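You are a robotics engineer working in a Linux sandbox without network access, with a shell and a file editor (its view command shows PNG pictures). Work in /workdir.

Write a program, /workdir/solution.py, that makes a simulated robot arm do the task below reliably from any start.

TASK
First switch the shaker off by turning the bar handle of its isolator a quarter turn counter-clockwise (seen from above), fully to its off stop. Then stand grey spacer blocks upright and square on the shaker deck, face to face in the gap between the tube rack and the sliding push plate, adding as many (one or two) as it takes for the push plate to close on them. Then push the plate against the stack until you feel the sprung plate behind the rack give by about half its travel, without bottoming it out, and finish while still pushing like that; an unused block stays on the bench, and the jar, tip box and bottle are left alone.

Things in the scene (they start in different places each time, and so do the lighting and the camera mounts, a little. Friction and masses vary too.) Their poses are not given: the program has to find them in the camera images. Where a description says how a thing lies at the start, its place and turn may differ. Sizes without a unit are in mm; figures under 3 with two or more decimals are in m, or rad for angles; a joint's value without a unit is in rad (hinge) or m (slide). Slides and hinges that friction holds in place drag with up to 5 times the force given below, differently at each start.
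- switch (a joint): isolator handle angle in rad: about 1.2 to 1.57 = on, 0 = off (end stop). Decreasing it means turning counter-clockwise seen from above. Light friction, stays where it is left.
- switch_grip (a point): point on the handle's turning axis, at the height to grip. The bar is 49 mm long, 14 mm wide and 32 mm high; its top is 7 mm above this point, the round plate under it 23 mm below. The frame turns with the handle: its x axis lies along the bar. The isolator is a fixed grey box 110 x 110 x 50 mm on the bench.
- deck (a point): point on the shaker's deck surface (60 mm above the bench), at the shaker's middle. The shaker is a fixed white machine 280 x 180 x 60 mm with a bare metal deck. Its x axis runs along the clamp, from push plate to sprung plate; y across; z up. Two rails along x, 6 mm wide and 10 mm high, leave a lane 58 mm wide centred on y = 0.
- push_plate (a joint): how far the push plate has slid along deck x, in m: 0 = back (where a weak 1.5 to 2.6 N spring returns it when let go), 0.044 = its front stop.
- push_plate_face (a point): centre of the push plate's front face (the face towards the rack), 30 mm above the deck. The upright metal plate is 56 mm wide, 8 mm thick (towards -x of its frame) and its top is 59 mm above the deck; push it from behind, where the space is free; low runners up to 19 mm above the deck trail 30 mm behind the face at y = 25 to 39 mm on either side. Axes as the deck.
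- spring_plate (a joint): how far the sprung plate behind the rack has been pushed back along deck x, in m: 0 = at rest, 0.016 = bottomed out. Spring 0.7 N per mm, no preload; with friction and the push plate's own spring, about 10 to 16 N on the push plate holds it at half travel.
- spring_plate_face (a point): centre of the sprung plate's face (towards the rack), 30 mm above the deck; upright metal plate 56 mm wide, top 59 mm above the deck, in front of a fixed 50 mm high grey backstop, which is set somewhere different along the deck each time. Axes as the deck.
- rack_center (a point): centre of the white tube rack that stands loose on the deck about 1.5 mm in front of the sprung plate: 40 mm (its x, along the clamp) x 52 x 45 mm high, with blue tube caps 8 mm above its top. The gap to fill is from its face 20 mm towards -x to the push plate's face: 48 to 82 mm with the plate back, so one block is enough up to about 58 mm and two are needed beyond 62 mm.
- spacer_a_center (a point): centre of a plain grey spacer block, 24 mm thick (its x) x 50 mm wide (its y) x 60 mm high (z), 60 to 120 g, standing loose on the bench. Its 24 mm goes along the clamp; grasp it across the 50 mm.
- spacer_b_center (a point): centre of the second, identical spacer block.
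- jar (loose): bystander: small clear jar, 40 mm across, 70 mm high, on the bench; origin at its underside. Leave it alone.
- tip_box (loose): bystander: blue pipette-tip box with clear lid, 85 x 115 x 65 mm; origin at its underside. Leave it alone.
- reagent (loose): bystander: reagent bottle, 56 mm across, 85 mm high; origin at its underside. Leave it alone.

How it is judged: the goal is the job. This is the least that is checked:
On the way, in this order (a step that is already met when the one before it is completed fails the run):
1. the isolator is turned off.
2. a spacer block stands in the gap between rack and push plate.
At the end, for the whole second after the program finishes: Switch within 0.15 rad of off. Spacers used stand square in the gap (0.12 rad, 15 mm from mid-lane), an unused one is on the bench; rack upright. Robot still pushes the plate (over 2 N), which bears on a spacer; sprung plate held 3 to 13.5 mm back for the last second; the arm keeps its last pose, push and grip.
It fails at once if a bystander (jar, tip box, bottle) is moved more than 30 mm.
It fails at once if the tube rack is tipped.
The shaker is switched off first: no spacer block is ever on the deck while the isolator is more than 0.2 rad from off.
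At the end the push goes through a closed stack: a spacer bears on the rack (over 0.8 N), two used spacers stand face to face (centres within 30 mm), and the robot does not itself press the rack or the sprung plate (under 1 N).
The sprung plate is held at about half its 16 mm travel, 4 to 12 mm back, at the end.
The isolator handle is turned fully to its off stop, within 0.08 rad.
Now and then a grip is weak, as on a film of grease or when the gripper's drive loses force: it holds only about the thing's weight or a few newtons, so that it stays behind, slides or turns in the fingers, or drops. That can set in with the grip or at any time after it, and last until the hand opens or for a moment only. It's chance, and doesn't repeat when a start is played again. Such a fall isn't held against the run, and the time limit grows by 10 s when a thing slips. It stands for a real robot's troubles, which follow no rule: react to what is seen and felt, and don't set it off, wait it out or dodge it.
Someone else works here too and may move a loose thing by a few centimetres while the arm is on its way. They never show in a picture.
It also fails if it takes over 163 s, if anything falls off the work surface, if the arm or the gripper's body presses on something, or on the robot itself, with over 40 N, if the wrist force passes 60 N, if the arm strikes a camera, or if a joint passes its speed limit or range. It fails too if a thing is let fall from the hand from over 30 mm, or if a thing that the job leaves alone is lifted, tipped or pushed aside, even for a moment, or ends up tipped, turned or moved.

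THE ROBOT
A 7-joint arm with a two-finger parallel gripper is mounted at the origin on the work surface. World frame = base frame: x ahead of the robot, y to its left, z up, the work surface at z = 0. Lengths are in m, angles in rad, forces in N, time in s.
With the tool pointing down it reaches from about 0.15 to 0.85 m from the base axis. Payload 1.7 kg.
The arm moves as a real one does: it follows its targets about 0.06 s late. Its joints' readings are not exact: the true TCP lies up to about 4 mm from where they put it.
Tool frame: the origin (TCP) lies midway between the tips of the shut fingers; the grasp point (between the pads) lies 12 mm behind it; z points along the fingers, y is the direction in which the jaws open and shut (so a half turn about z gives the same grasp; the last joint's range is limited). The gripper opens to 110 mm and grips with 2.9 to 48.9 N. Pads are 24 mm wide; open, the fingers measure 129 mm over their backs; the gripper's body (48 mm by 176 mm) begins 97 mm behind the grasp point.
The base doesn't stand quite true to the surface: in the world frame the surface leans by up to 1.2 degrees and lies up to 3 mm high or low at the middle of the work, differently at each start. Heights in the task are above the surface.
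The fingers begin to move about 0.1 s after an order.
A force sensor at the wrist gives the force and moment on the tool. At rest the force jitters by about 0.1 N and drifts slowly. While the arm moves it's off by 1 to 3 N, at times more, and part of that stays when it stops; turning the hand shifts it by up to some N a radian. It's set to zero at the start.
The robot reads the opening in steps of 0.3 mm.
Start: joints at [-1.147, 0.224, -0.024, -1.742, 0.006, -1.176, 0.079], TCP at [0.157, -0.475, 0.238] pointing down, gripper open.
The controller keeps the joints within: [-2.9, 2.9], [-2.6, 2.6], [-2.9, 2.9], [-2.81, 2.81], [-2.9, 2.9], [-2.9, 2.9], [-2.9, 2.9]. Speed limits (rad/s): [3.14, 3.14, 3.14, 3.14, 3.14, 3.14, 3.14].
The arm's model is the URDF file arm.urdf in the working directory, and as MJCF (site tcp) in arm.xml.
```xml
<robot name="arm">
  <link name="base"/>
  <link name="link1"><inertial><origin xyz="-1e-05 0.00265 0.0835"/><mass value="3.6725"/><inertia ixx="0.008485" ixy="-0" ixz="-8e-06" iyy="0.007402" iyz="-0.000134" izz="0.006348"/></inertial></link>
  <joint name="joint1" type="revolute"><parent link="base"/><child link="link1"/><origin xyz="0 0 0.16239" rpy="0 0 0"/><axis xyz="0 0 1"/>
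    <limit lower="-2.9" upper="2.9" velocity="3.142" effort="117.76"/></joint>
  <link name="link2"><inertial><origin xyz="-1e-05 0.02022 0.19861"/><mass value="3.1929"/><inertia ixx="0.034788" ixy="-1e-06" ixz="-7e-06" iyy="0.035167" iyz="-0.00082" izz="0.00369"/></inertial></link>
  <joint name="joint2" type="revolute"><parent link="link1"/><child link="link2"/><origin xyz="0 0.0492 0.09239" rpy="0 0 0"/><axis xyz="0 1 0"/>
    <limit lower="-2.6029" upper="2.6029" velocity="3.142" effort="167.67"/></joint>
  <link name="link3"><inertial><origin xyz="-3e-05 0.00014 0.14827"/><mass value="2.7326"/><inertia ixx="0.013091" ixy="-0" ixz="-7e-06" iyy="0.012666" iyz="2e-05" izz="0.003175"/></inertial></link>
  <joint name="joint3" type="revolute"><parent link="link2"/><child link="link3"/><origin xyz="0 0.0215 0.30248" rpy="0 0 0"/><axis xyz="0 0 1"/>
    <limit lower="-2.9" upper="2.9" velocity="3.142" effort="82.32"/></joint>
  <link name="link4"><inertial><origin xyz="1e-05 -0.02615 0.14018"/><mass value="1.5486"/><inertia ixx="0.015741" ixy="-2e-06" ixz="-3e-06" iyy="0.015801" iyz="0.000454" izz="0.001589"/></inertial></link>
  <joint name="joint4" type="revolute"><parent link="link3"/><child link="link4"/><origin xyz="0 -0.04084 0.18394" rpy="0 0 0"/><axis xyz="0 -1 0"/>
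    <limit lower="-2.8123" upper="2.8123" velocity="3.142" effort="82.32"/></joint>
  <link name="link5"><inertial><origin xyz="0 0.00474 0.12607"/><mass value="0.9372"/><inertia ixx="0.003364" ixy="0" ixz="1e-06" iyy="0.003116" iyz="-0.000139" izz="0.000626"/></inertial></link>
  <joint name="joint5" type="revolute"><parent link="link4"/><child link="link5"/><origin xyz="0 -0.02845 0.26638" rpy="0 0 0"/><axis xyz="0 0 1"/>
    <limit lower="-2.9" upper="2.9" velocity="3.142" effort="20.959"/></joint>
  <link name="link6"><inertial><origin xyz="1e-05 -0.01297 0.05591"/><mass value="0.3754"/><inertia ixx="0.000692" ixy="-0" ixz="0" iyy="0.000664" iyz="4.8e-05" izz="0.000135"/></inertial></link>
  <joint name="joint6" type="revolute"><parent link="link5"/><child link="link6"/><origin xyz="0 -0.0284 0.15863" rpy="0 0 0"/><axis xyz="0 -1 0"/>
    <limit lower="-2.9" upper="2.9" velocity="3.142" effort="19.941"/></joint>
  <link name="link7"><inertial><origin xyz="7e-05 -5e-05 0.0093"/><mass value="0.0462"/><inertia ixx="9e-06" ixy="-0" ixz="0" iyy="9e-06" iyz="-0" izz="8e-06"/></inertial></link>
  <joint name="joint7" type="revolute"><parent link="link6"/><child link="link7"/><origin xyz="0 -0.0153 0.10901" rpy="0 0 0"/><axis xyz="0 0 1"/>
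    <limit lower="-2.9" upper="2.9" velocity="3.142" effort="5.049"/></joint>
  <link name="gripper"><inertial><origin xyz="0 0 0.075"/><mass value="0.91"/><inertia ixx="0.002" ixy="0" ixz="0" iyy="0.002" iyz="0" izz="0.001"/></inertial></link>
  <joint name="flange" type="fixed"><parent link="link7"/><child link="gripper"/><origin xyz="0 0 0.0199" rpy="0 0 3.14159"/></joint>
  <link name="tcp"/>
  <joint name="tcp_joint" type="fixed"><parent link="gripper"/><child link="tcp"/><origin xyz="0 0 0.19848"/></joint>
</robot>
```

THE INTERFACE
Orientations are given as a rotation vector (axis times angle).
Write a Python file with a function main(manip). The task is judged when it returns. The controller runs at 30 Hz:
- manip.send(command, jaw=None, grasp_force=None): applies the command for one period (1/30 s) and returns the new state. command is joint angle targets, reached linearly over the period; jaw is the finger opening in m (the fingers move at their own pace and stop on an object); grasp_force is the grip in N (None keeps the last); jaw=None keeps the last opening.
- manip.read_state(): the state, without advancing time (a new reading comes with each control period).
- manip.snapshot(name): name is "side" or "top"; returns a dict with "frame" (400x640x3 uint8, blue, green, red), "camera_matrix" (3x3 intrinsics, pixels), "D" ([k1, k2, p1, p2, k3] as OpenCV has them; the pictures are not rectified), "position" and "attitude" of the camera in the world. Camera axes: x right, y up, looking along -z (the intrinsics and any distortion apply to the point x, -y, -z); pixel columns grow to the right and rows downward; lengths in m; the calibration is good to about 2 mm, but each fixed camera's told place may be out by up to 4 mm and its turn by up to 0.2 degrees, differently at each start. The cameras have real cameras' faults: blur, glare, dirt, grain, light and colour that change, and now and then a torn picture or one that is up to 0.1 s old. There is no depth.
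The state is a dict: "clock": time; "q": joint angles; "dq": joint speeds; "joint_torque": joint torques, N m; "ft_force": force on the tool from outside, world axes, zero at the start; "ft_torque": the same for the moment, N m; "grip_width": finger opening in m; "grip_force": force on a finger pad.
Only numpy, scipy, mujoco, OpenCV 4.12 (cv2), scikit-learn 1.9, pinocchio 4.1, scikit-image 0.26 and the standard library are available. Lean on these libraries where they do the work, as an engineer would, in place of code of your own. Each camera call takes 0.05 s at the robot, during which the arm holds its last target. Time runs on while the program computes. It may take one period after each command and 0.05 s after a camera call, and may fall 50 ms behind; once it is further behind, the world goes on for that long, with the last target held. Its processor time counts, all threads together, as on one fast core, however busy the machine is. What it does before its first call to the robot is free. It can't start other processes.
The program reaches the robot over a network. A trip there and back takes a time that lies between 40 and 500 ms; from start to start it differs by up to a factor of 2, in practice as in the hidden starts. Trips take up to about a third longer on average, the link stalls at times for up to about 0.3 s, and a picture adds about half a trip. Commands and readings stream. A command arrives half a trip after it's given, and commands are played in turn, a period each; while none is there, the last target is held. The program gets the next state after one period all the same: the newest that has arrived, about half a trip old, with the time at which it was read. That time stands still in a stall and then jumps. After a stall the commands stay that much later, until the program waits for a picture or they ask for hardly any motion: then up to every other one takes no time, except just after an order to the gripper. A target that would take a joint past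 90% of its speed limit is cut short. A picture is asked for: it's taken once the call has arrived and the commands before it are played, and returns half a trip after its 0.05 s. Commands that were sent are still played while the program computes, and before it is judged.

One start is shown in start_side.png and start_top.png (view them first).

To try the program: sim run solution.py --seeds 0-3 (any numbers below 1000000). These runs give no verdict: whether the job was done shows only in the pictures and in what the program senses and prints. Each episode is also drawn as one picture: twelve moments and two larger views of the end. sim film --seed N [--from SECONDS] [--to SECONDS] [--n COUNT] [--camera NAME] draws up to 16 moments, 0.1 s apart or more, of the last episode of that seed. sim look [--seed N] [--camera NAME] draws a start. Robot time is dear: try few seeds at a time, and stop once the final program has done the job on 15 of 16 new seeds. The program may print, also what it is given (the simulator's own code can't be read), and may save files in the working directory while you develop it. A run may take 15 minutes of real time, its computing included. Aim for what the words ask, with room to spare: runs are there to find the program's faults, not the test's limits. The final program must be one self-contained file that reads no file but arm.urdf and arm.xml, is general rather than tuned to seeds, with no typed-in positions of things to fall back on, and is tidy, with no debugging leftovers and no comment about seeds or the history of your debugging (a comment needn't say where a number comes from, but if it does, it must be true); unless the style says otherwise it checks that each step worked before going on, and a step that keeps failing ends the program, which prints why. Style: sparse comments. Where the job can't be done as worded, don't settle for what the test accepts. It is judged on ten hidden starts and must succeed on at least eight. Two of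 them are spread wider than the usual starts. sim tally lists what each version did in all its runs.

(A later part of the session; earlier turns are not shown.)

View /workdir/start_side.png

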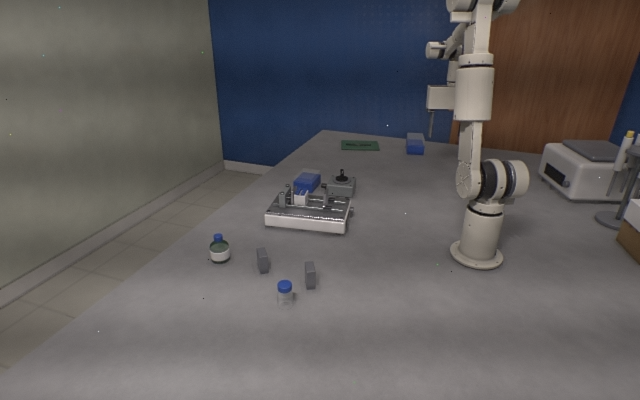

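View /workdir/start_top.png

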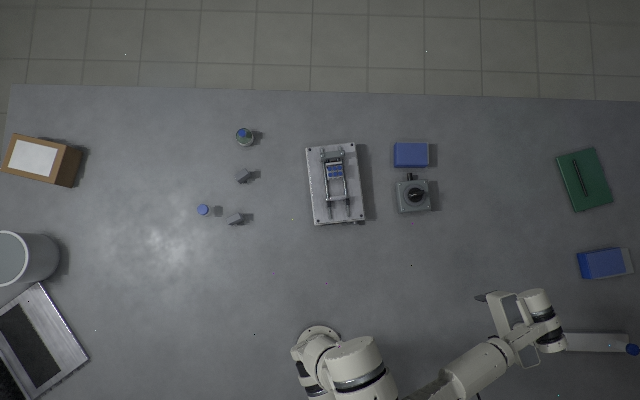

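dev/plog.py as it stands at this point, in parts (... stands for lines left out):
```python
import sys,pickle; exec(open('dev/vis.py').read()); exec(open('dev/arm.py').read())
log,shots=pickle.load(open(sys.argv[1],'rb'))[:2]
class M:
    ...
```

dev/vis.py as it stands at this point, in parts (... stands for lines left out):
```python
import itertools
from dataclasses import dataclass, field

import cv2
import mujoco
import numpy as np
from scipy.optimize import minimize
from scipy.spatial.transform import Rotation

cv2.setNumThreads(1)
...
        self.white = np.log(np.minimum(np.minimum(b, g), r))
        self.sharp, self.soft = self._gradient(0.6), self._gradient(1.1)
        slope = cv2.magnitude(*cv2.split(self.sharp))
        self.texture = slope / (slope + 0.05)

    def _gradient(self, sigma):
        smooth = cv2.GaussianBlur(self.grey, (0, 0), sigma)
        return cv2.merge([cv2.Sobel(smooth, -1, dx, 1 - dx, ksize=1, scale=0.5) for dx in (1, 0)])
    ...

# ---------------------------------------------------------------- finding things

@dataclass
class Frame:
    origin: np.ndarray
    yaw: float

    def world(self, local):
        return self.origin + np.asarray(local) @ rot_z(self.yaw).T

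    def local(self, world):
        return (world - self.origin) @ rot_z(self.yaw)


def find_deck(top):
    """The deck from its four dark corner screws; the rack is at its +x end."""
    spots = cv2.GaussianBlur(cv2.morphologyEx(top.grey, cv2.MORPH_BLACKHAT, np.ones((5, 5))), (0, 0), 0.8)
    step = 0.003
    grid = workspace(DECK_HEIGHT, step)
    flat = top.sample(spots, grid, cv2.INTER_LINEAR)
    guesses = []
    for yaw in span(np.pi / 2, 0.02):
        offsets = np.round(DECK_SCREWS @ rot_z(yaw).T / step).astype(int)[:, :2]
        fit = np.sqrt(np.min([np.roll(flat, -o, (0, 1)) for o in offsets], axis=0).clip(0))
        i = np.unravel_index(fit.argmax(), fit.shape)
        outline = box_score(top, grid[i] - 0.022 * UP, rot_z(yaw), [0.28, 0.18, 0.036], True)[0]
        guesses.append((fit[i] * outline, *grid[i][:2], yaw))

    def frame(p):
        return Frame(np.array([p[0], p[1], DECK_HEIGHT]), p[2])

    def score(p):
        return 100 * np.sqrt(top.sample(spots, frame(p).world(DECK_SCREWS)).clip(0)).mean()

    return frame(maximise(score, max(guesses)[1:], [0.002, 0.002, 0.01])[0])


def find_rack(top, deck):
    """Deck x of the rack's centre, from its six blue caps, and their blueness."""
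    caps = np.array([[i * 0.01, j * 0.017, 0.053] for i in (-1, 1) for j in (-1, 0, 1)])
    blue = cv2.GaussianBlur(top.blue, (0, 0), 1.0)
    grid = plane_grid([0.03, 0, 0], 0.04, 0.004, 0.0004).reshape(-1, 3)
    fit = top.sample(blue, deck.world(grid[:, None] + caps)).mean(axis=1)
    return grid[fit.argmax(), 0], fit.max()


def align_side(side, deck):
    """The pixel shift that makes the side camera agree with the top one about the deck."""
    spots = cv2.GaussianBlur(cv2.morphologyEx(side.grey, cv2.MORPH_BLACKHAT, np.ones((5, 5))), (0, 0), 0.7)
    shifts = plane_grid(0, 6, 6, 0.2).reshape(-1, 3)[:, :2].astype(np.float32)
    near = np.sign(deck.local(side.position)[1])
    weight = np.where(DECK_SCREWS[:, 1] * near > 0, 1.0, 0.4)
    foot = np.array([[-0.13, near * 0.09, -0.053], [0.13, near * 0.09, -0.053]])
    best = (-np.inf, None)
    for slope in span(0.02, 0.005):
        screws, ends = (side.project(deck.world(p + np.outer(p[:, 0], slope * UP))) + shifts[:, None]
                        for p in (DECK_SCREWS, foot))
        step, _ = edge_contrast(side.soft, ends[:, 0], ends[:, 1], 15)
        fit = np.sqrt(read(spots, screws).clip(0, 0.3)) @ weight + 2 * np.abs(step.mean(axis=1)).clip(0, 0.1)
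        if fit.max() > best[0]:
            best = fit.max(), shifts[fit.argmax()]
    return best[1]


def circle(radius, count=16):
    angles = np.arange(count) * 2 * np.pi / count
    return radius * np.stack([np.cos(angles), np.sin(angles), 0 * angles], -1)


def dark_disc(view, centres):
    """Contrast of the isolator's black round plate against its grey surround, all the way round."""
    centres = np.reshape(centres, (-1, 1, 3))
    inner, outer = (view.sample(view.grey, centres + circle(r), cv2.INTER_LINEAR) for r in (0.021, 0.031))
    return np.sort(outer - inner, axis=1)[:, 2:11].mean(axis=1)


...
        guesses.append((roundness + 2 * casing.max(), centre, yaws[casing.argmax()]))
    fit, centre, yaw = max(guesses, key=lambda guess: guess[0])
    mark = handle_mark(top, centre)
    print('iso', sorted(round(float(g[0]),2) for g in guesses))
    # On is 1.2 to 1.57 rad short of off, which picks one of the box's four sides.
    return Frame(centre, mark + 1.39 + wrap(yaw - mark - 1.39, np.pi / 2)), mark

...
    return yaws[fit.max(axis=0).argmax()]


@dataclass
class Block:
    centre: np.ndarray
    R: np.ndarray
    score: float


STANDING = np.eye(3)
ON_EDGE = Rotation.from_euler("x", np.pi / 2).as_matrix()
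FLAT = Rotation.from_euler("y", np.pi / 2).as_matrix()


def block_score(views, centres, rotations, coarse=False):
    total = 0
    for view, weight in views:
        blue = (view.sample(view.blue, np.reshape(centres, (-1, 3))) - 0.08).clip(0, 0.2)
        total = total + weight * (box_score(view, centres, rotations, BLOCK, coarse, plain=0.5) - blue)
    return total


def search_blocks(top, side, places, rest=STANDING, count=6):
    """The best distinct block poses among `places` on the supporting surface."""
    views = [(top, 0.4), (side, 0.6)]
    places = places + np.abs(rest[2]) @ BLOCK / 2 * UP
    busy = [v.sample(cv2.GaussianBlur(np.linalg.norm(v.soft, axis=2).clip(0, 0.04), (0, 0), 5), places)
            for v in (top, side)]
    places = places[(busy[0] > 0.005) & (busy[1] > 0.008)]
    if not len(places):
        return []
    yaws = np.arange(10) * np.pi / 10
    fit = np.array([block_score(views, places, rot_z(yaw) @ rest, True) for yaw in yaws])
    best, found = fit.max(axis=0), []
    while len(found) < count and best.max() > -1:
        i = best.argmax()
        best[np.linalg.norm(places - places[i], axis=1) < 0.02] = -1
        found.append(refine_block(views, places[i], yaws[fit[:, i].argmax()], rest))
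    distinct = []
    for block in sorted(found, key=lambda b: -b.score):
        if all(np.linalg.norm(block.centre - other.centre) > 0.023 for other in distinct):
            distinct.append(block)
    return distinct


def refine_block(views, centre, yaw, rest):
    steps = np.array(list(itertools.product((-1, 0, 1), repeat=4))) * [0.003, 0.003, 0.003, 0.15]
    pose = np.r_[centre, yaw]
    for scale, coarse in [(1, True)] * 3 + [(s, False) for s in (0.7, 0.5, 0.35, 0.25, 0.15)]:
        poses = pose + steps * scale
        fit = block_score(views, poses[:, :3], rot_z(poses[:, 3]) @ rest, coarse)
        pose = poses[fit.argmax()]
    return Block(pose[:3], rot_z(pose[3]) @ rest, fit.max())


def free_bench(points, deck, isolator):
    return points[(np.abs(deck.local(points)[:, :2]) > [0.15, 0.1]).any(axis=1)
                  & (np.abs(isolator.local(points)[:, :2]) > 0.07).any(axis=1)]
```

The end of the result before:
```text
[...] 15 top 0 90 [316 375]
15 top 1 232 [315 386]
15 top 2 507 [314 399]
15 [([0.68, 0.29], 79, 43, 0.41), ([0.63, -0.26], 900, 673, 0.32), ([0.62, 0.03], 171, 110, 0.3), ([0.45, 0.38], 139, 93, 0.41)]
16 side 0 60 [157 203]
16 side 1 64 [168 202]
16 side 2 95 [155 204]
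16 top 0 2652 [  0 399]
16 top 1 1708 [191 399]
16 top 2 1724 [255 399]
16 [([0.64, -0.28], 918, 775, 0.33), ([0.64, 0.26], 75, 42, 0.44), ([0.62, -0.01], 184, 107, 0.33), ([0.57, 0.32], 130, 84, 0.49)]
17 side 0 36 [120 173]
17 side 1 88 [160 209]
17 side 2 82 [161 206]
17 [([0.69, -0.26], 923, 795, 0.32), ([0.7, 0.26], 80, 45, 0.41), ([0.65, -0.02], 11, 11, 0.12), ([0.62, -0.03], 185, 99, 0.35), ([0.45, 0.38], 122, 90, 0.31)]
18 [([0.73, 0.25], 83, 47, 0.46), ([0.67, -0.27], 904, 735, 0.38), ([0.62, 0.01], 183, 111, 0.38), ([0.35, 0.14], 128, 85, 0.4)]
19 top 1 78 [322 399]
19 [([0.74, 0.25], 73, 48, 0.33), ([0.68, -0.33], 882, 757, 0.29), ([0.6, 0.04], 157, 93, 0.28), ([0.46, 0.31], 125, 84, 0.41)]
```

```bash
cd /workdir; cat > dev/t4.py <<'E'
from vis import *
import pickle
T=[]
for s,c,i in [(1,'side',2),(12,'side',0),(11,'side',1),(0,'top',2),(16,'top',0),(4,'side',0)]:
    d=pickle.load(open(f'data/s{s}.pkl','rb')); G=[View([x]).grey for x in d[c]]; e=G[i]-G[(i+1)%3]
    T.append(np.clip(128+500*(e-np.median(e)),0,255).astype(np.uint8))
cv2.imwrite('/tmp/a.png',np.vstack([np.hstack(T[:3]),np.hstack(T[3:])]))
E
python dev/t4.py
```

View /tmp/a.png

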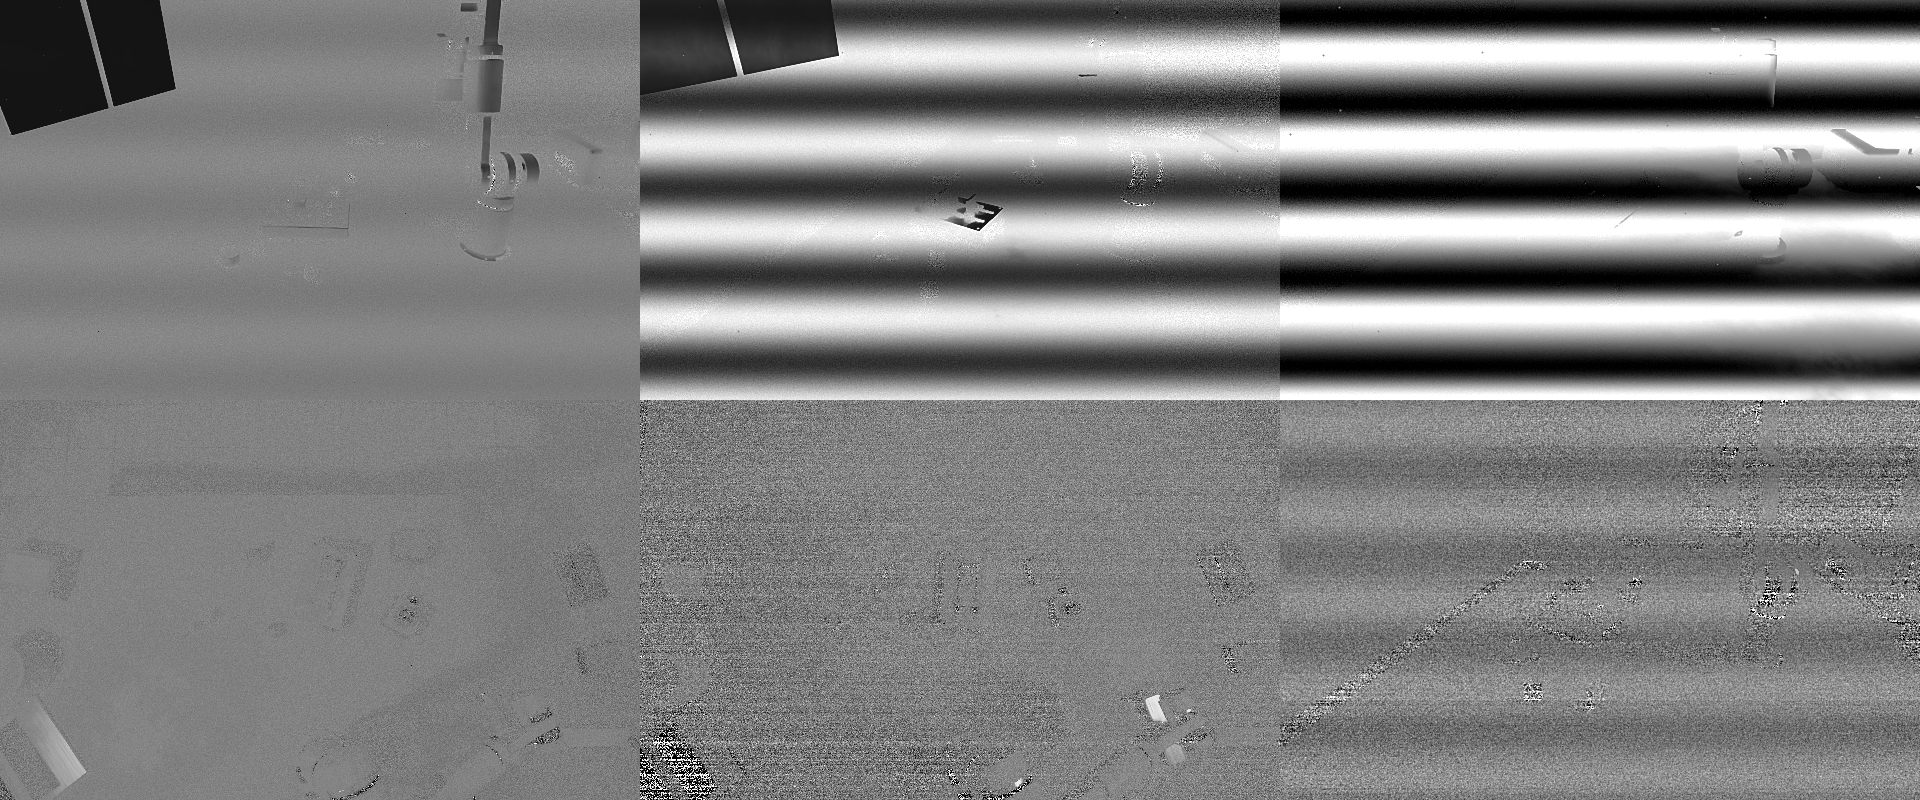

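```bash
cd /workdir; python - <<'E'
s=open('dev/vis.py').read()
s=s.replace("    print('iso', sorted(round(float(g[0]),2) for g in guesses))\n","")
a=s.index("@dataclass\nclass Block")
s=s[:a]+'''@dataclass
class Block:
    centre: np.ndarray
    yaw: float
    size: np.ndarray  # as it lies: shorter and longer horizontal side, height
    score: float = 0.0

    @property
    def upright(self):
        return self.size[2] == BLOCK[2]

    def discs(self):
        radius = self.size[0] / 2
        along = np.linspace(-1, 1, 4) * (self.size[1] / 2 - 0.7 * radius)
        return np.c_[self.centre[:2] + np.outer(along, rot_z(self.yaw)[:2, 1]), [1.15 * radius] * 4]


def block_score(views, poses, size, coarse=False):
    total = 0
    for view, weight in views:
        blue = (view.sample(view.blue, poses[:, :3]) - 0.08).clip(0, 0.2)
        total = total + weight * (box_score(view, poses[:, :3], rot_z(poses[:, 3]), size, coarse, 0.5) - blue)
    return total


def search_blocks(top, side, places, size, count=5):
    """Refined poses of the likeliest blocks that rest on `places`."""
    views = [(top, 0.4), (side, 0.6)]
    places = places + size[2] / 2 * UP
    places = places[(top.sample(top.busy, places) > 0.005) & (side.sample(side.busy, places) > 0.008)]
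    if not len(places):
        return []
    yaws = np.arange(10) * np.pi / 10
    fit = np.array([block_score(views, np.c_[places, [yaw] * len(places)], size, True) for yaw in yaws])
    found = []
    for i in peaks(places, fit.max(axis=0), 0.015, count):
        pose, steps = np.r_[places[i], yaws[fit[:, i].argmax()]], [0.003, 0.003, 0.002, 0.15]
        pose, _ = climb(lambda p: block_score(views, p, size, True), pose, steps, (1, 1, 0.7))
        pose, score = climb(lambda p: block_score(views, p, size), pose, steps, (0.7, 0.5, 0.35, 0.25, 0.15))
        found.append(Block(pose[:3], pose[3], size, score))
    return found


def distinct(blocks, side):
    kept = []
    for block in sorted(blocks, key=lambda b: -b.score):
        if all(np.linalg.norm(block.centre - other.centre) > 0.02
               and np.linalg.norm(side.project(block.centre) - side.project(other.centre)) > 4.5 for other in kept):
            kept.append(block)
    return kept


def find_bystanders(top, deck):
    """Discs (x, y, radius) covering the bottle, jar and tip box, found by their blue tops."""
    blue = cv2.GaussianBlur(top.blue, (0, 0), 1.0)
    count, labels = cv2.connectedComponents((blue > 0.09).astype(np.uint8))
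    discs = []
    for label in range(1, count):
        pixels = np.argwhere(labels == label)
        values = blue[tuple(pixels.T)]
        pixels = pixels[values > values.max() / 2][:, ::-1].astype(float)
        middle = top.unproject(pixels.mean(axis=0), 0.07)
        if len(pixels) < 20 or values.max() < 0.13 or (np.abs(deck.local(middle)[:2]) < [0.14, 0.09]).all():
            continue
        if len(pixels) < 62:
            discs.append([*top.unproject(pixels.mean(axis=0), 0.083)[:2], 0.028])
        elif len(pixels) < 200:
            discs.append([*top.unproject(pixels.mean(axis=0), 0.067)[:2], 0.021])
        else:
            discs += [[*top.unproject(pixel, 0.04)[:2], 0.015] for pixel in pixels[::11]]
    return np.reshape(discs, (-1, 3))
'''
s=s.replace("        self.texture = slope / (slope + 0.05)\n","        self.texture = slope / (slope + 0.05)\n        self.busy = cv2.GaussianBlur(cv2.magnitude(*cv2.split(self.soft)).clip(0, 0.04), (0, 0), 5)\n")
s=s.replace("from dataclasses import dataclass, field","from dataclasses import dataclass")
open('dev/vis2.py','w').write(s)
E
cat > dev/arm2.py <<'E'


# ---------------------------------------------------------------- the arm

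def tool_rotation(yaw, tilt):
    """Fingers down with the tool's x axis at `yaw`, then leant by `tilt` about the jaw axis."""
    return Rotation.from_euler("ZYX", [yaw, tilt, np.pi]).as_matrix()


def nearest_yaw(yaw, reference):
    return reference + wrap(yaw - reference, np.pi)


def bearing(point):
    return np.arctan2(point[1], point[0])


class Arm:
    """Cartesian motion. A pose is x, y, z, yaw, tilt; readings lag the commands by about half a second."""

    def __init__(self, manip):
        self.model = mujoco.MjModel.from_xml_path("arm.xml")
        self.data = mujoco.MjData(self.model)
        self.limits = self.model.jnt_range[:, 1] - 0.03
        self.manip = manip
        self.state = manip.read_state()
        self.q = np.array(self.state["q"])
        self.pose = np.r_[self.tip, self.tip_yaw, 0.0]
        self.jaw, self.grip = self.width, 20.0
        self.wrenches = [np.zeros(6)]

    def forward(self, q):
        self.data.qpos[:] = q
        mujoco.mj_kinematics(self.model, self.data)
        return self.data.site_xpos[0].copy(), self.data.site_xmat[0].reshape(3, 3).copy()

    def inverse(self, pose, q):
        R, jacobian = tool_rotation(*pose[3:]), np.zeros((6, 7))
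        for _ in range(40):
            p_now, R_now = self.forward(q)
            error = np.r_[pose[:3] - p_now, Rotation.from_matrix(R @ R_now.T).as_rotvec()]
            if np.abs(error).max() < 2e-5:
                break
            mujoco.mj_comPos(self.model, self.data)
            mujoco.mj_jacSite(self.model, self.data, jacobian[:3], jacobian[3:], 0)
            # Joint 3 stays near zero: the elbow is up and each pose has one posture.
            rows = np.vstack([jacobian, np.eye(7)[2]])
            step = np.linalg.solve(rows.T @ rows + 1e-5 * np.eye(7), rows.T @ np.r_[error, -0.05 * q[2]])
            q = q + step / max(1, np.abs(step).max() / 0.3)
        if np.abs(error).max() > 1e-3 or (np.abs(q) > self.limits).any():
            raise Failure(f"pose {np.round(pose, 3)} is out of reach")
        return q

    @property
    def tip(self):
        return self.forward(self.state["q"])[0]

    @property
    def tip_yaw(self):
        return bearing(self.forward(self.state["q"])[1][:, 0])

    @property
    def width(self):
        return self.state["grip_width"]

    def wrench(self, count=3):
        return np.mean(self.wrenches[-count:], axis=0)

    def step(self, pose=None):
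        if pose is not None:
            self.q, self.pose = self.inverse(pose, self.q), np.array(pose)
        self.state = self.manip.send(self.q, jaw=self.jaw, grasp_force=self.grip)
        self.wrenches.append(np.r_[self.state["ft_force"], self.state["ft_torque"]])

    def wait(self, seconds):
        for _ in range(round(seconds / DT)):
            self.step()

    def wait_for(self, condition, seconds):
        for _ in range(round(seconds / DT)):
            if condition():
                return True
            self.step()
        return False

    def settle(self):
        self.wait_for(lambda: np.linalg.norm(self.tip - self.pose[:3]) < 0.0015
                      and abs(wrap(self.tip_yaw - self.pose[3])) < 0.01
                      and np.abs(self.state["dq"]).max() < 0.015, 1.3)

    def move(self, point=None, yaw=None, tilt=None, speed=0.45, until=None):
        """A smooth straight move; stops early and returns True once `until` holds."""
        start = self.pose
        goal = np.r_[start[:3] if point is None else point,
                     start[3] if yaw is None else yaw, start[4] if tilt is None else tilt]
        path = [self.q]
        for s in np.arange(1, 7) / 6:
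            path.append(self.inverse(start + s * (goal - start), path[-1]))
        travel, distance = 6 * np.abs(np.diff(path, axis=0)).max(), np.linalg.norm((goal - start)[:3])
        seconds = max(1.5 * distance / speed, 0.75 * travel, 2 * np.sqrt(distance), 0.8 * np.sqrt(travel))
        count = int(seconds / DT) + 1
        for t in np.arange(1, count + 1) / count:
            self.step(start + t * t * (3 - 2 * t) * (goal - start))
            if until and until():
                return True
        return False

    def shift(self, offset, **options):
        return self.move(self.pose[:3] + offset, **options)

    def creep(self, offset, speed, until):
        """Steady motion that never gets far ahead of the readings; returns True once `until` holds."""
        start, length = self.pose, np.linalg.norm(offset)
        direction, done, idle = offset / length, 0.0, 0
        while idle < 30:
            lead = (self.pose[:3] - self.tip) @ direction
            if done < length and lead < 0.75 * speed + 0.008:
                done, idle = min(length, done + speed * DT), 0
            else:
                idle += 1
            self.step(start + np.r_[done * direction, 0, 0])
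            if until():
                return True
        return False

    def feels(self, direction, force):
        """A test for the wrist force along `direction` having risen by `force` from now."""
        zero = self.wrench(5)[:3]
        return lambda: (self.wrench()[:3] - zero) @ direction > force

    def set_jaw(self, opening):
        self.jaw = opening
        self.wait_for(lambda: abs(self.width - opening) < 0.003, 2.0)

    def close(self, grip):
        """Close until the fingers have stopped on something or are shut; returns the opening."""
        self.jaw, self.grip = 0.0, grip
        opening, widths = self.width, []

        def stopped():
            widths.append((self.state["clock"], self.width))
            earlier = [width for clock, width in widths if clock < self.state["clock"] - 0.12]
            return earlier and abs(earlier[-1] - self.width) < 0.0004 and self.width < opening - 0.002

        self.wait_for(stopped, 2.0)
        return self.width

    def give_way(self, yaw_rate=0.0):
        """One period of letting the horizontal target drift to where a held fixture keeps the hand."""
        self.step(self.pose + np.r_[0.15 * (self.tip - self.pose[:3])[:2], 0, yaw_rate * DT, 0])
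E
cat > dev/job.py <<'E'


# ---------------------------------------------------------------- the job

TRAVEL_HEIGHT = 0.165  # a held block then clears the clamp
HOVER_HEIGHT = 0.105  # fingertips above all that stands on the bench
LOOKOUT = np.array([0.23, 0.0, 0.19])  # the arm hides none of the work from either camera
FINGER = 0.0095
PAD = 0.024
PLATE_TRAVEL = 0.044
RACK_PLAY = 0.0015
SPRING_RATE = 700.0
HALF_TRAVEL = 0.008


class Job:
    def __init__(self, manip):
        self.manip, self.arm = manip, Arm(manip)
        self.top = self.empty_top = View([manip.snapshot("top") for _ in range(2)])
        self.side = self.empty_side = View([manip.snapshot("side")])
        self.deck = find_deck(self.top)
        self.side.shift = align_side(self.side, self.deck)
        self.isolator, self.mark = find_isolator(self.top, self.side, self.deck)
        self.rack = find_rack(self.top, self.deck)[0]
        self.offset = np.zeros(3)  # from where the cameras see a thing to where the arm finds it

    @property
    def lane(self):
        return Frame(self.deck.origin + self.offset, self.deck.yaw)

    @property
    def gap(self):
        return self.rack - 0.020 - PLATE_FACE

    def go(self, point, yaw, tilt=0.0, until=None):
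        arm = self.arm
        if arm.pose[2] < TRAVEL_HEIGHT - 0.02 and arm.move(np.r_[arm.pose[:2], TRAVEL_HEIGHT], until=until):
            return True
        return arm.move(np.r_[point[:2], max(point[2], TRAVEL_HEIGHT - 0.015)], yaw, tilt, until=until)

    def lower(self, point, speed=0.1):
        if self.arm.move(point, speed=speed, until=self.arm.feels(UP, 10)):
            self.arm.move(self.arm.tip + 0.03 * UP)
            raise Failure("the fingers met something on the way down")

    def look(self):
        self.go(LOOKOUT, 0.0)
        self.top = View([self.manip.snapshot("top")])
        self.side = View([self.manip.snapshot("side")], self.side.shift)

    # ------------------------------------------------------------ isolator

    def switch_off(self):
        for _ in range(4):
            stopped = self.turn_handle()
            self.look()
            self.mark = handle_mark(self.top, self.isolator.origin)
            left = wrap(self.isolator.yaw - self.mark)
            print(f"isolator: stop felt {stopped}, handle seen {left:.2f} rad from off")
            if stopped and abs(left) < 0.3:
                return
        raise Failure("the isolator would not turn off")

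    def turn_handle(self):
        arm, knob = self.arm, self.isolator.origin
        off = nearest_yaw(self.isolator.yaw, bearing(knob) + 0.7)
        angle = np.clip(wrap(self.isolator.yaw - self.mark), 0, 1.55)
        arm.jaw = 0.06
        self.go(knob + self.offset, off - angle)
        self.lower(knob + self.offset + 0.013 * UP, speed=0.15)
        arm.settle()
        zero = arm.wrench(5)[5]
        stopped = False
        if 0.011 < arm.close(30) < 0.02:
            for _ in range(8):
                arm.give_way()
            tips, yaws, drags = [], [], []
            while arm.pose[3] < off + 0.25 and not stopped:
                arm.give_way(np.clip(3 * (off - 0.05 - arm.pose[3]), 0.15, 0.8))
                torque = zero - arm.wrench()[5]
                if arm.width < 0.015:
                    tips.append(arm.tip), yaws.append(arm.tip_yaw)
                if wrap(off - arm.tip_yaw) > 0.15 or not drags:
                    drags.append(torque)
                else:
                    stopped = torque > np.percentile(drags, 80) + 0.25 and arm.width < 0.017
            print('DBG drag', np.percentile(drags, 80), torque, wrap(off - arm.tip_yaw), arm.width)
            if stopped and len(yaws) > 2 and np.ptp(np.unwrap(yaws)) > 0.8:
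                # The jaws were centred on the axis at every angle, which locates it in the arm's own frame.
                across = rot_z(np.array(yaws))[:, :2, 1]
                self.offset[:2] = np.linalg.lstsq(across, (across * (tips - knob)[:, :2]).sum(axis=1))[0]
                print('DBG offset', self.offset)
        arm.set_jaw(0.05)
        return stopped

    # ------------------------------------------------------------ clamp

    def feel_clamp(self):
        """Locate the lane for the arm: sideways by gripping the push plate, lengthways by touching its face."""
        arm, axes = self.arm, rot_z(self.deck.yaw)
        for _ in range(3):
            arm.jaw = 0.088
            plate = self.lane.world([PLATE_FACE - 0.004, 0, 0.040])
            self.go(plate, self.deck.yaw)
            self.lower(plate)
            arm.settle()
            width = arm.close(15)
            for _ in range(10):
                arm.give_way()
            across, width = self.lane.local(arm.tip)[1], arm.width
            arm.set_jaw(0.07)
            if abs(width - 0.056) > 0.002:
                continue
            self.offset += across * axes[:, 1]
            arm.move(self.lane.world([PLATE_FACE + 0.022, 0, 0.040]))
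            arm.set_jaw(0.034)
            if arm.creep(-0.025 * axes[:, 0], 0.008, arm.feels(axes[:, 0], 4)):
                self.offset += (self.lane.local(arm.tip)[0] - PAD / 2 - PLATE_FACE) * axes[:, 0]
                arm.move(self.lane.world([PLATE_FACE + 0.018, 0, 0.040]))
                print('DBG offset', self.offset, width)
                return
        raise Failure("the push plate is not where the cameras put it")

    # ------------------------------------------------------------ blocks

    def survey(self):
        top, side = self.top, self.side
        self.bystanders = find_bystanders(top, self.deck)
        places = workspace(0, 0.005).reshape(-1, 3)
        places = places[self.room(places, []) > 0.008]
        blocks = distinct(search_blocks(top, side, places, BLOCK), side)
        print('DBG bench', [(b.centre.round(3), round(b.score, 2)) for b in blocks])
        self.blocks = [b for b in blocks if b.score > 0.34][:2]

    def room(self, points, blocks):
        """Horizontal distance from each point to the nearest thing on the bench."""
        points = np.reshape(points, (-1, 3))
        discs = np.vstack([[0, 0, 0.27], self.bystanders] + [block.discs() for block in blocks])
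        room = (cdist(points[:, :2], discs[:, :2]) - discs[:, 2]).min(axis=1)
        for frame, half in ((self.deck, [0.143, 0.09]), (self.isolator, [0.06, 0.06])):
            room = np.minimum(room, np.linalg.norm((np.abs(frame.local(points)[:, :2]) - half).clip(0), axis=1))
        return room

    def finger_room(self, block, axis):
        """Free space beyond the fingers' backs when they close on the block along its own x (0) or y (1)."""
        reach = block.size[axis] / 2 + FINGER
        backs = np.array([[side * reach, t, 0] for side in (-1, 1) for t in (-PAD / 2, 0, PAD / 2)])
        backs = Frame(block.centre, block.yaw).world(backs[:, [axis, 1 - axis, 2]])
        return self.room(backs, [b for b in self.blocks if b is not block]).min()

    def opening(self, block, axis):
        return block.size[axis] + 2 * np.clip(self.finger_room(block, axis) / 2, 0.006, 0.014)

    def free_spot(self, block):
        spots = plane_grid([0.45, 0, 0], 0.15, 0.45, 0.01).reshape(-1, 3)
        spots = spots[spots[:, 1] * np.sign(self.side.position[1]) > self.deck.origin[1]]
        room = self.room(spots, [b for b in self.blocks if b is not block])
        cost = np.linalg.norm((spots - block.centre)[:, :2], axis=1) + 10 * (0.075 - room).clip(0)
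        return spots[cost.argmin()]

    def still_there(self, block):
        """With the hand over the block, check in the side picture that nobody has moved it."""
        now = View([self.manip.snapshot("side")], self.side.shift)
        pose, fits = np.r_[block.centre, block.yaw], []
        for view in (self.side, now):
            fits.append(climb(lambda p: block_score([(view, 1)], p, block.size), pose,
                              [0.002, 0, 0.002, 0.1], (1, 0.5, 0.25)))
        drift = np.linalg.norm((fits[1][0] - fits[0][0])[:3])
        print('DBG still', drift, fits[0][1], fits[1][1])
        return drift < 0.003 and fits[1][1] > 0.65 * fits[0][1]

    def grasp(self, point, size, grip):
        self.lower(point)
        width = self.arm.close(grip)
        if abs(width - size) > 0.003:
            self.arm.set_jaw(size + 0.02)
            raise Failure(f"the fingers closed to {width * 1000:.0f} mm instead of {size * 1000:.0f} mm")

    def dropped(self, size):
        return lambda: abs(self.arm.width - size) > 0.005

    def land(self, height):
        """Lower the held block until it stands; returns how far above `height` that was.

        The grip is light, so that the block slides in the fingers rather than be forced down."""
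        arm = self.arm
        arm.grip = 7
        arm.settle()
        touching = arm.feels(UP, 4)
        if not arm.move(np.r_[arm.pose[:2], height + 0.010], speed=0.05, until=touching):
            arm.creep(-0.024 * UP, 0.012, touching)
        contact = arm.tip[2]
        arm.move(np.r_[arm.pose[:2], contact])
        print('DBG land', contact - height)
        return contact - height

    def pick(self, block):
        """Take the block across its width, centred in the fingers. Returns False if it has been moved."""
        arm = self.arm
        wide = nearest_yaw(block.yaw, self.deck.yaw)
        thin = wide + np.pi / 2 * np.sign(bearing(block.centre) - wide)
        point = block.centre + self.offset
        arm.jaw = self.opening(block, 0)
        self.go(point, thin)
        arm.move(np.r_[point[:2], HOVER_HEIGHT])
        if not self.still_there(block):
            return False
        # A first grip across the thickness centres the block for the second, and can move it clear of its neighbours.
        self.grasp(point + 0.005 * UP, BLOCK[0], 15)
        if self.finger_room(block, 1) < 0.018:
            block.centre[:2] = self.free_spot(block)[:2]
            point, wide, height = block.centre + self.offset, self.deck.yaw, arm.pose[2]
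            thin = wide + np.pi / 2 * np.sign(thin)
            block.yaw = wide
            if self.go(point, thin, until=self.dropped(BLOCK[0])):
                raise Failure("the block slipped from the fingers")
            arm.move(np.r_[point[:2], height + 0.04])
            self.land(height)
        arm.jaw = 0.045
        arm.wait(0.3)
        arm.move(np.r_[point[:2], HOVER_HEIGHT])
        arm.jaw = self.opening(block, 1)
        arm.move(yaw=wide)
        self.grasp(point, BLOCK[1], 30)
        return True

    def place(self, start, end, against_end):
        """Stand the held block midway between deck x `start` and `end`, and slide it to the end if asked."""
        arm, lane = self.arm, self.lane
        middle, height = (start + end) / 2, lane.origin[2] + BLOCK[2] / 2
        dropped = self.dropped(BLOCK[1])
        beside = lane.world([middle, 0.08 * np.sign(lane.local(arm.pose[:3])[1]), TRAVEL_HEIGHT - DECK_HEIGHT])
        if (self.go(beside, lane.yaw, until=dropped)
                or arm.move(lane.world([middle, 0, TRAVEL_HEIGHT - DECK_HEIGHT]), speed=0.15, until=dropped)):
            raise Failure("the block slipped from the fingers")
        if self.land(height) > 0.036:
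            raise Failure("the block would not go into the gap")
        if against_end:
            arm.grip = 20
            arm.shift(0.003 * UP)
            arm.shift((end - BLOCK[0] / 2 + 0.001 - middle) * rot_z(lane.yaw)[:, 0], speed=0.04)
            arm.shift(-0.003 * UP)
        arm.jaw = 0.07
        arm.wait(0.4)

    def fill_gap(self):
        self.needed = 1 if self.gap < 0.0595 else 2
        placed = 0
        for _ in range(7):
            self.survey()
            if placed == self.needed:
                return
            block = max(self.blocks, key=lambda b: min(self.finger_room(b, 1), 0.03) + 0.01 * b.score)
            if self.pick(block):
                self.place(PLATE_FACE, self.rack - 0.020 - placed * BLOCK[0], placed + 1 < self.needed)
                placed += 1
            self.look()

    # ------------------------------------------------------------ push

    def push(self):
        arm, lane = self.arm, self.lane
        ahead = rot_z(lane.yaw)[:, 0]
        touch = lane.world([PLATE_FACE - 0.008 - PAD / 2, 0, 0.028])
        expected = self.gap - self.needed * BLOCK[0] + RACK_PLAY
        arm.jaw, arm.grip = 0.02, 20
        self.go(touch - 0.012 * ahead, lane.yaw)
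        self.lower(touch - 0.012 * ahead)
        arm.settle()
        print('DBG expected', expected, self.gap)
        trace = []
        def felt():
            trace.append(((arm.tip - touch) @ ahead, -arm.wrench(1)[:3] @ ahead))
        arm.creep((0.012 + expected - 0.008) * ahead, 0.01, felt)
        arm.creep(0.018 * ahead, 0.005, felt)
        print('DBG', [(round(x * 1e3, 1), round(f, 1)) for x, f in np.array(trace).tolist()[::5]])


def main(manip):
    try:
        job = Job(manip)
        job.switch_off()
        job.feel_clamp()
        job.fill_gap()
        job.push()
    except Failure as failure:
        print("Stopped:", failure)
E
cat > dev/wrap.py <<'E'


import pickle, sys, time, os, builtins
_main = main
class Rec:
    def __init__(s,m): s.m=m; s.log=[]; s.shots=[]; s.clock=0
    def read_state(s): return s.m.read_state()
    def tag(s):
        f=sys._getframe(2); n=[]
        while f:
            if isinstance(f.f_locals.get('self'),Job): n.append(f.f_code.co_name)
            f=f.f_back
        n=[x for x in n if x not in('go','lower')]
        return n[0] if n else ''
    def send(s,q,jaw=None,grasp_force=None):
        st=s.m.send(q,jaw=jaw,grasp_force=grasp_force); s.clock=st['clock']; s.log.append((s.tag(),np.array(q),jaw,grasp_force,st)); return st
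    def snapshot(s,n):
        x=s.m.snapshot(n); s.shots.append((s.tag(),n,s.clock,x)); return x
def main(m):
    m=Rec(m); np.set_printoptions(precision=4,suppress=True,legacy='1.25')
    globals()['print']=lambda *a: builtins.print('%.1f'%m.clock,*a)
    try: _main(m)
    finally:
        n='data/run_%d_%d.pkl'%(time.time(),os.getpid()); pickle.dump((m.log,m.shots),open(n,'wb')); builtins.print(n)
E
sed -i 's/^from scipy.spatial.transform/from scipy.spatial.distance import cdist\n&/' dev/vis2.py
cat dev/vis2.py dev/arm2.py dev/job.py > solution.py
cat > dev/run.sh <<'E'
cat solution.py dev/wrap.py $2 > dev/trial.py
sim run dev/trial.py --seeds $1 > /tmp/o.txt; cat /tmp/o.txt | tee -a dev/all.txt
awk '/^seed [0-9]+: /{s=$2; sub(":","",s)} /data\/run_/{system("mv "$1" data/r"s".pkl")}' /tmp/o.txt
E
time bash dev/run.sh 0-1
```

```text
seed 0: stopped at 73.66 s: the program stopped with an error, or used up its computing time (73.66 s, 3.22 s of it while the program computed)
  peaks (forces smoothed over 0.04 s; joint_speed as a share of its limit): {'wrist_N': 17.54, 'joint_speed': 0.63}
  printed:
    Traceback (most recent call last):
      File "/workdir/dev/trial.py", line 811, in main
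        try: _main(m)
             ~~~~~^^^
      File "/workdir/dev/trial.py", line 786, in main
        job.fill_gap()
        ~~~~~~~~~~~~^^
      File "/workdir/dev/trial.py", line 755, in fill_gap
        block = max(self.blocks, key=lambda b: min(self.finger_room(b, 1), 0.03) + 0.01 * b.score)
    ValueError: max() iterable argument is empty
    9.1 DBG drag 0.06733131628396467 0.3878565769548996 -0.0383519069715903 0.013936
    9.1 DBG offset [-0.0034 -0.0001  0.    ]
    11.8 isolator: stop felt True, handle seen 0.01 rad from off
    20.5 DBG offset [-0.0044 -0.0021  0.    ] 0.056012
    20.5 DBG bench [(array([0.413, 0.177, 0.032]), 0.46), (array([ 0.286, -0.448,  0.034]), 0.28), (array([0.468, 0.382, 0.032]), 0.26)]
    23.2 DBG still 0.0005000000000000004 0.5073531 0.47520196
    36.6 DBG land -0.00013276268668291347
    40.1 DBG bench [(array([0.468, 0.388, 0.035]), 0.35), (array([ 0.285, -0.49 ,  0.034]), 0.27), (array([ 0.291, -0.45 ,  0.031]), 0.23)]
    43.8 DBG still 0.0025000000000000022 0.42352247 0.27334133
    46.5 DBG bench [(array([0.467, 0.387, 0.034]), 0.36), (array([ 0.29 , -0.449,  0.03 ]), 0.28), (array([ 0.284, -0.492,  0.034]), 0.26)]
    50.2 DBG still 0.0010000000000000009 0.43208447 0.28064424
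    52.9 DBG bench [(array([0.468, 0.387, 0.034]), 0.37), (array([ 0.29 , -0.447,  0.035]), 0.27)]
    56.5 DBG still 0.0020000000000000018 0.44652614 0.28037763
    59.2 DBG bench [(array([0.468, 0.387, 0.035]), 0.37), (array([ 0.29 , -0.451,  0.03 ]), 0.27), (array([ 0.284, -0.492,  0.036]), 0.25)]
    62.9 DBG still 0.0025000000000000022 0.45100647 0.2773159
    65.6 DBG bench [(array([0.467, 0.388, 0.035]), 0.38), (array([ 0.285, -0.407,  0.03 ]), 0.28), (array([ 0.29 , -0.448,  0.035]), 0.27)]
    69.5 DBG still 0.0030413812651491124 0.45972598 0.28212968
    72.2 DBG bench [(array([ 0.281, -0.465,  0.035]), 0.27), (array([0.468, 0.382, 0.03 ]), 0.27), (array([ 0.233, -0.487,  0.034]), 0.26), (array([ 0.278, -0.403,  0.032]), 0.26)]
    data/run_1799218400_10704.pkl
seed 1: ran (74.65 s, 2.59 s of it while the program computed)
  peaks (forces smoothed over 0.04 s; joint_speed as a share of its limit): {'wrist_N': 18.91, 'joint_speed': 0.63}
  printed:
    9.4 DBG drag 0.2206441494357979 0.53085555588933 0.01551216472023631 0.013936
    9.4 DBG offset [ 0.0027 -0.0071  0.    ]
    12.2 isolator: stop felt True, handle seen 0.06 rad from off
    21.3 DBG offset [ 0.0042 -0.0073  0.    ] 0.056012
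    21.3 DBG bench [(array([0.446, 0.323, 0.031]), 0.44), (array([0.645, 0.251, 0.03 ]), 0.37), (array([ 0.633, -0.035,  0.026]), 0.29), (array([0.417, 0.036, 0.026]), 0.26)]
    24.4 DBG still 0.0007071067811865482 0.52099484 0.5301399
    38.0 DBG land -0.000564618278990181
    41.1 DBG bench [(array([0.645, 0.251, 0.03 ]), 0.37), (array([ 0.418, -0.027,  0.03 ]), 0.26), (array([0.417, 0.036, 0.024]), 0.24)]
    45.4 DBG still 0.0007071067811865089 0.3530686 0.35262477
    59.0 DBG land 0.0009359500227408557
    61.1 DBG bench [(array([ 0.283, -0.572,  0.031]), 0.28), (array([ 0.418, -0.027,  0.03 ]), 0.25), (array([0.417, 0.035, 0.028]), 0.24)]
    65.5 DBG expected 0.013299999999999998 0.0598
    72.9 DBG [(-12.3, -0.4), (-12.3, -0.5), (-12.3, -0.4), (-12.2, -0.5), (-10.3, 0.1), (-8.5, -0.6), (-7.0, -0.5), (-5.3, -0.5), (-3.7, -0.4), (-1.9, -0.2), (-0.3, -0.5), (0.7, 1.5), (2.7, 1.9), (4.3, 1.5), (5.2, 1.4), (5.2, 1.4), (5.2, 1.4), (5.2, 1.4), (5.2, 1.4), (5.2, 1.4), (5.4, 1.6), (6.3, 1.6), (7.3, 1.6), (8.1, 1.9), (9.0, 2.2), (9.7, 2.0), (10.6, 2.3), (11.5, 2.0), (12.3, 2.6), (12.9, 3.3), (13.7, 3.5), (14.5, 4.1), (15.2, 5.0), (15.8, 5.3), (16.5, 6.0), (17.1, 6.3), (17.8, 6.5), (18.4, 7.0), (19.0, 7.6), (19.6, 8.0), (20.3, 8.6), (20.9, 9.3), (21.0, 9.1), (21.0, 9.0)]
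    data/run_1799218397_10705.pkl
seed 0 drawn, picture: /workdir/pics/film_23_0.png
seed 1 drawn, picture: /workdir/pics/film_23_1.png
2 run

real	0m57.653s
user	0m0.041s
sys	0m0.017s
```

View /workdir/pics/film_23_1.png

```bash
cd /workdir; cat > dev/shots.py <<'E'
import pickle,cv2,numpy as np,sys
log,shots=pickle.load(open(f'data/r{sys.argv[1]}.pkl','rb'))
T=[]
for k,(tag,n,c,x) in enumerate(shots):
    if len(sys.argv)>2 and str(k) not in sys.argv[2:]: continue
    im=x['frame'][150:330,200:440] if n=='side' else x['frame'][100:280,160:400]
    im=np.clip(im*(130/np.median(im)),0,255).astype(np.uint8)
    im=cv2.resize(im,None,fx=2.6,fy=2.6,interpolation=cv2.INTER_CUBIC); cv2.putText(im,f'{k} {tag} {c:.0f}',(5,20),0,.7,(0,255,255),2); T.append(im)
T=T[:12]
while len(T)%3: T.append(T[0]*0)
cv2.imwrite('/tmp/a.png',np.vstack([np.hstack(T[i:i+3]) for i in range(0,len(T),3)]))
E
python dev/shots.py 0 3 4 5 6 7 8
```

View /tmp/a.png

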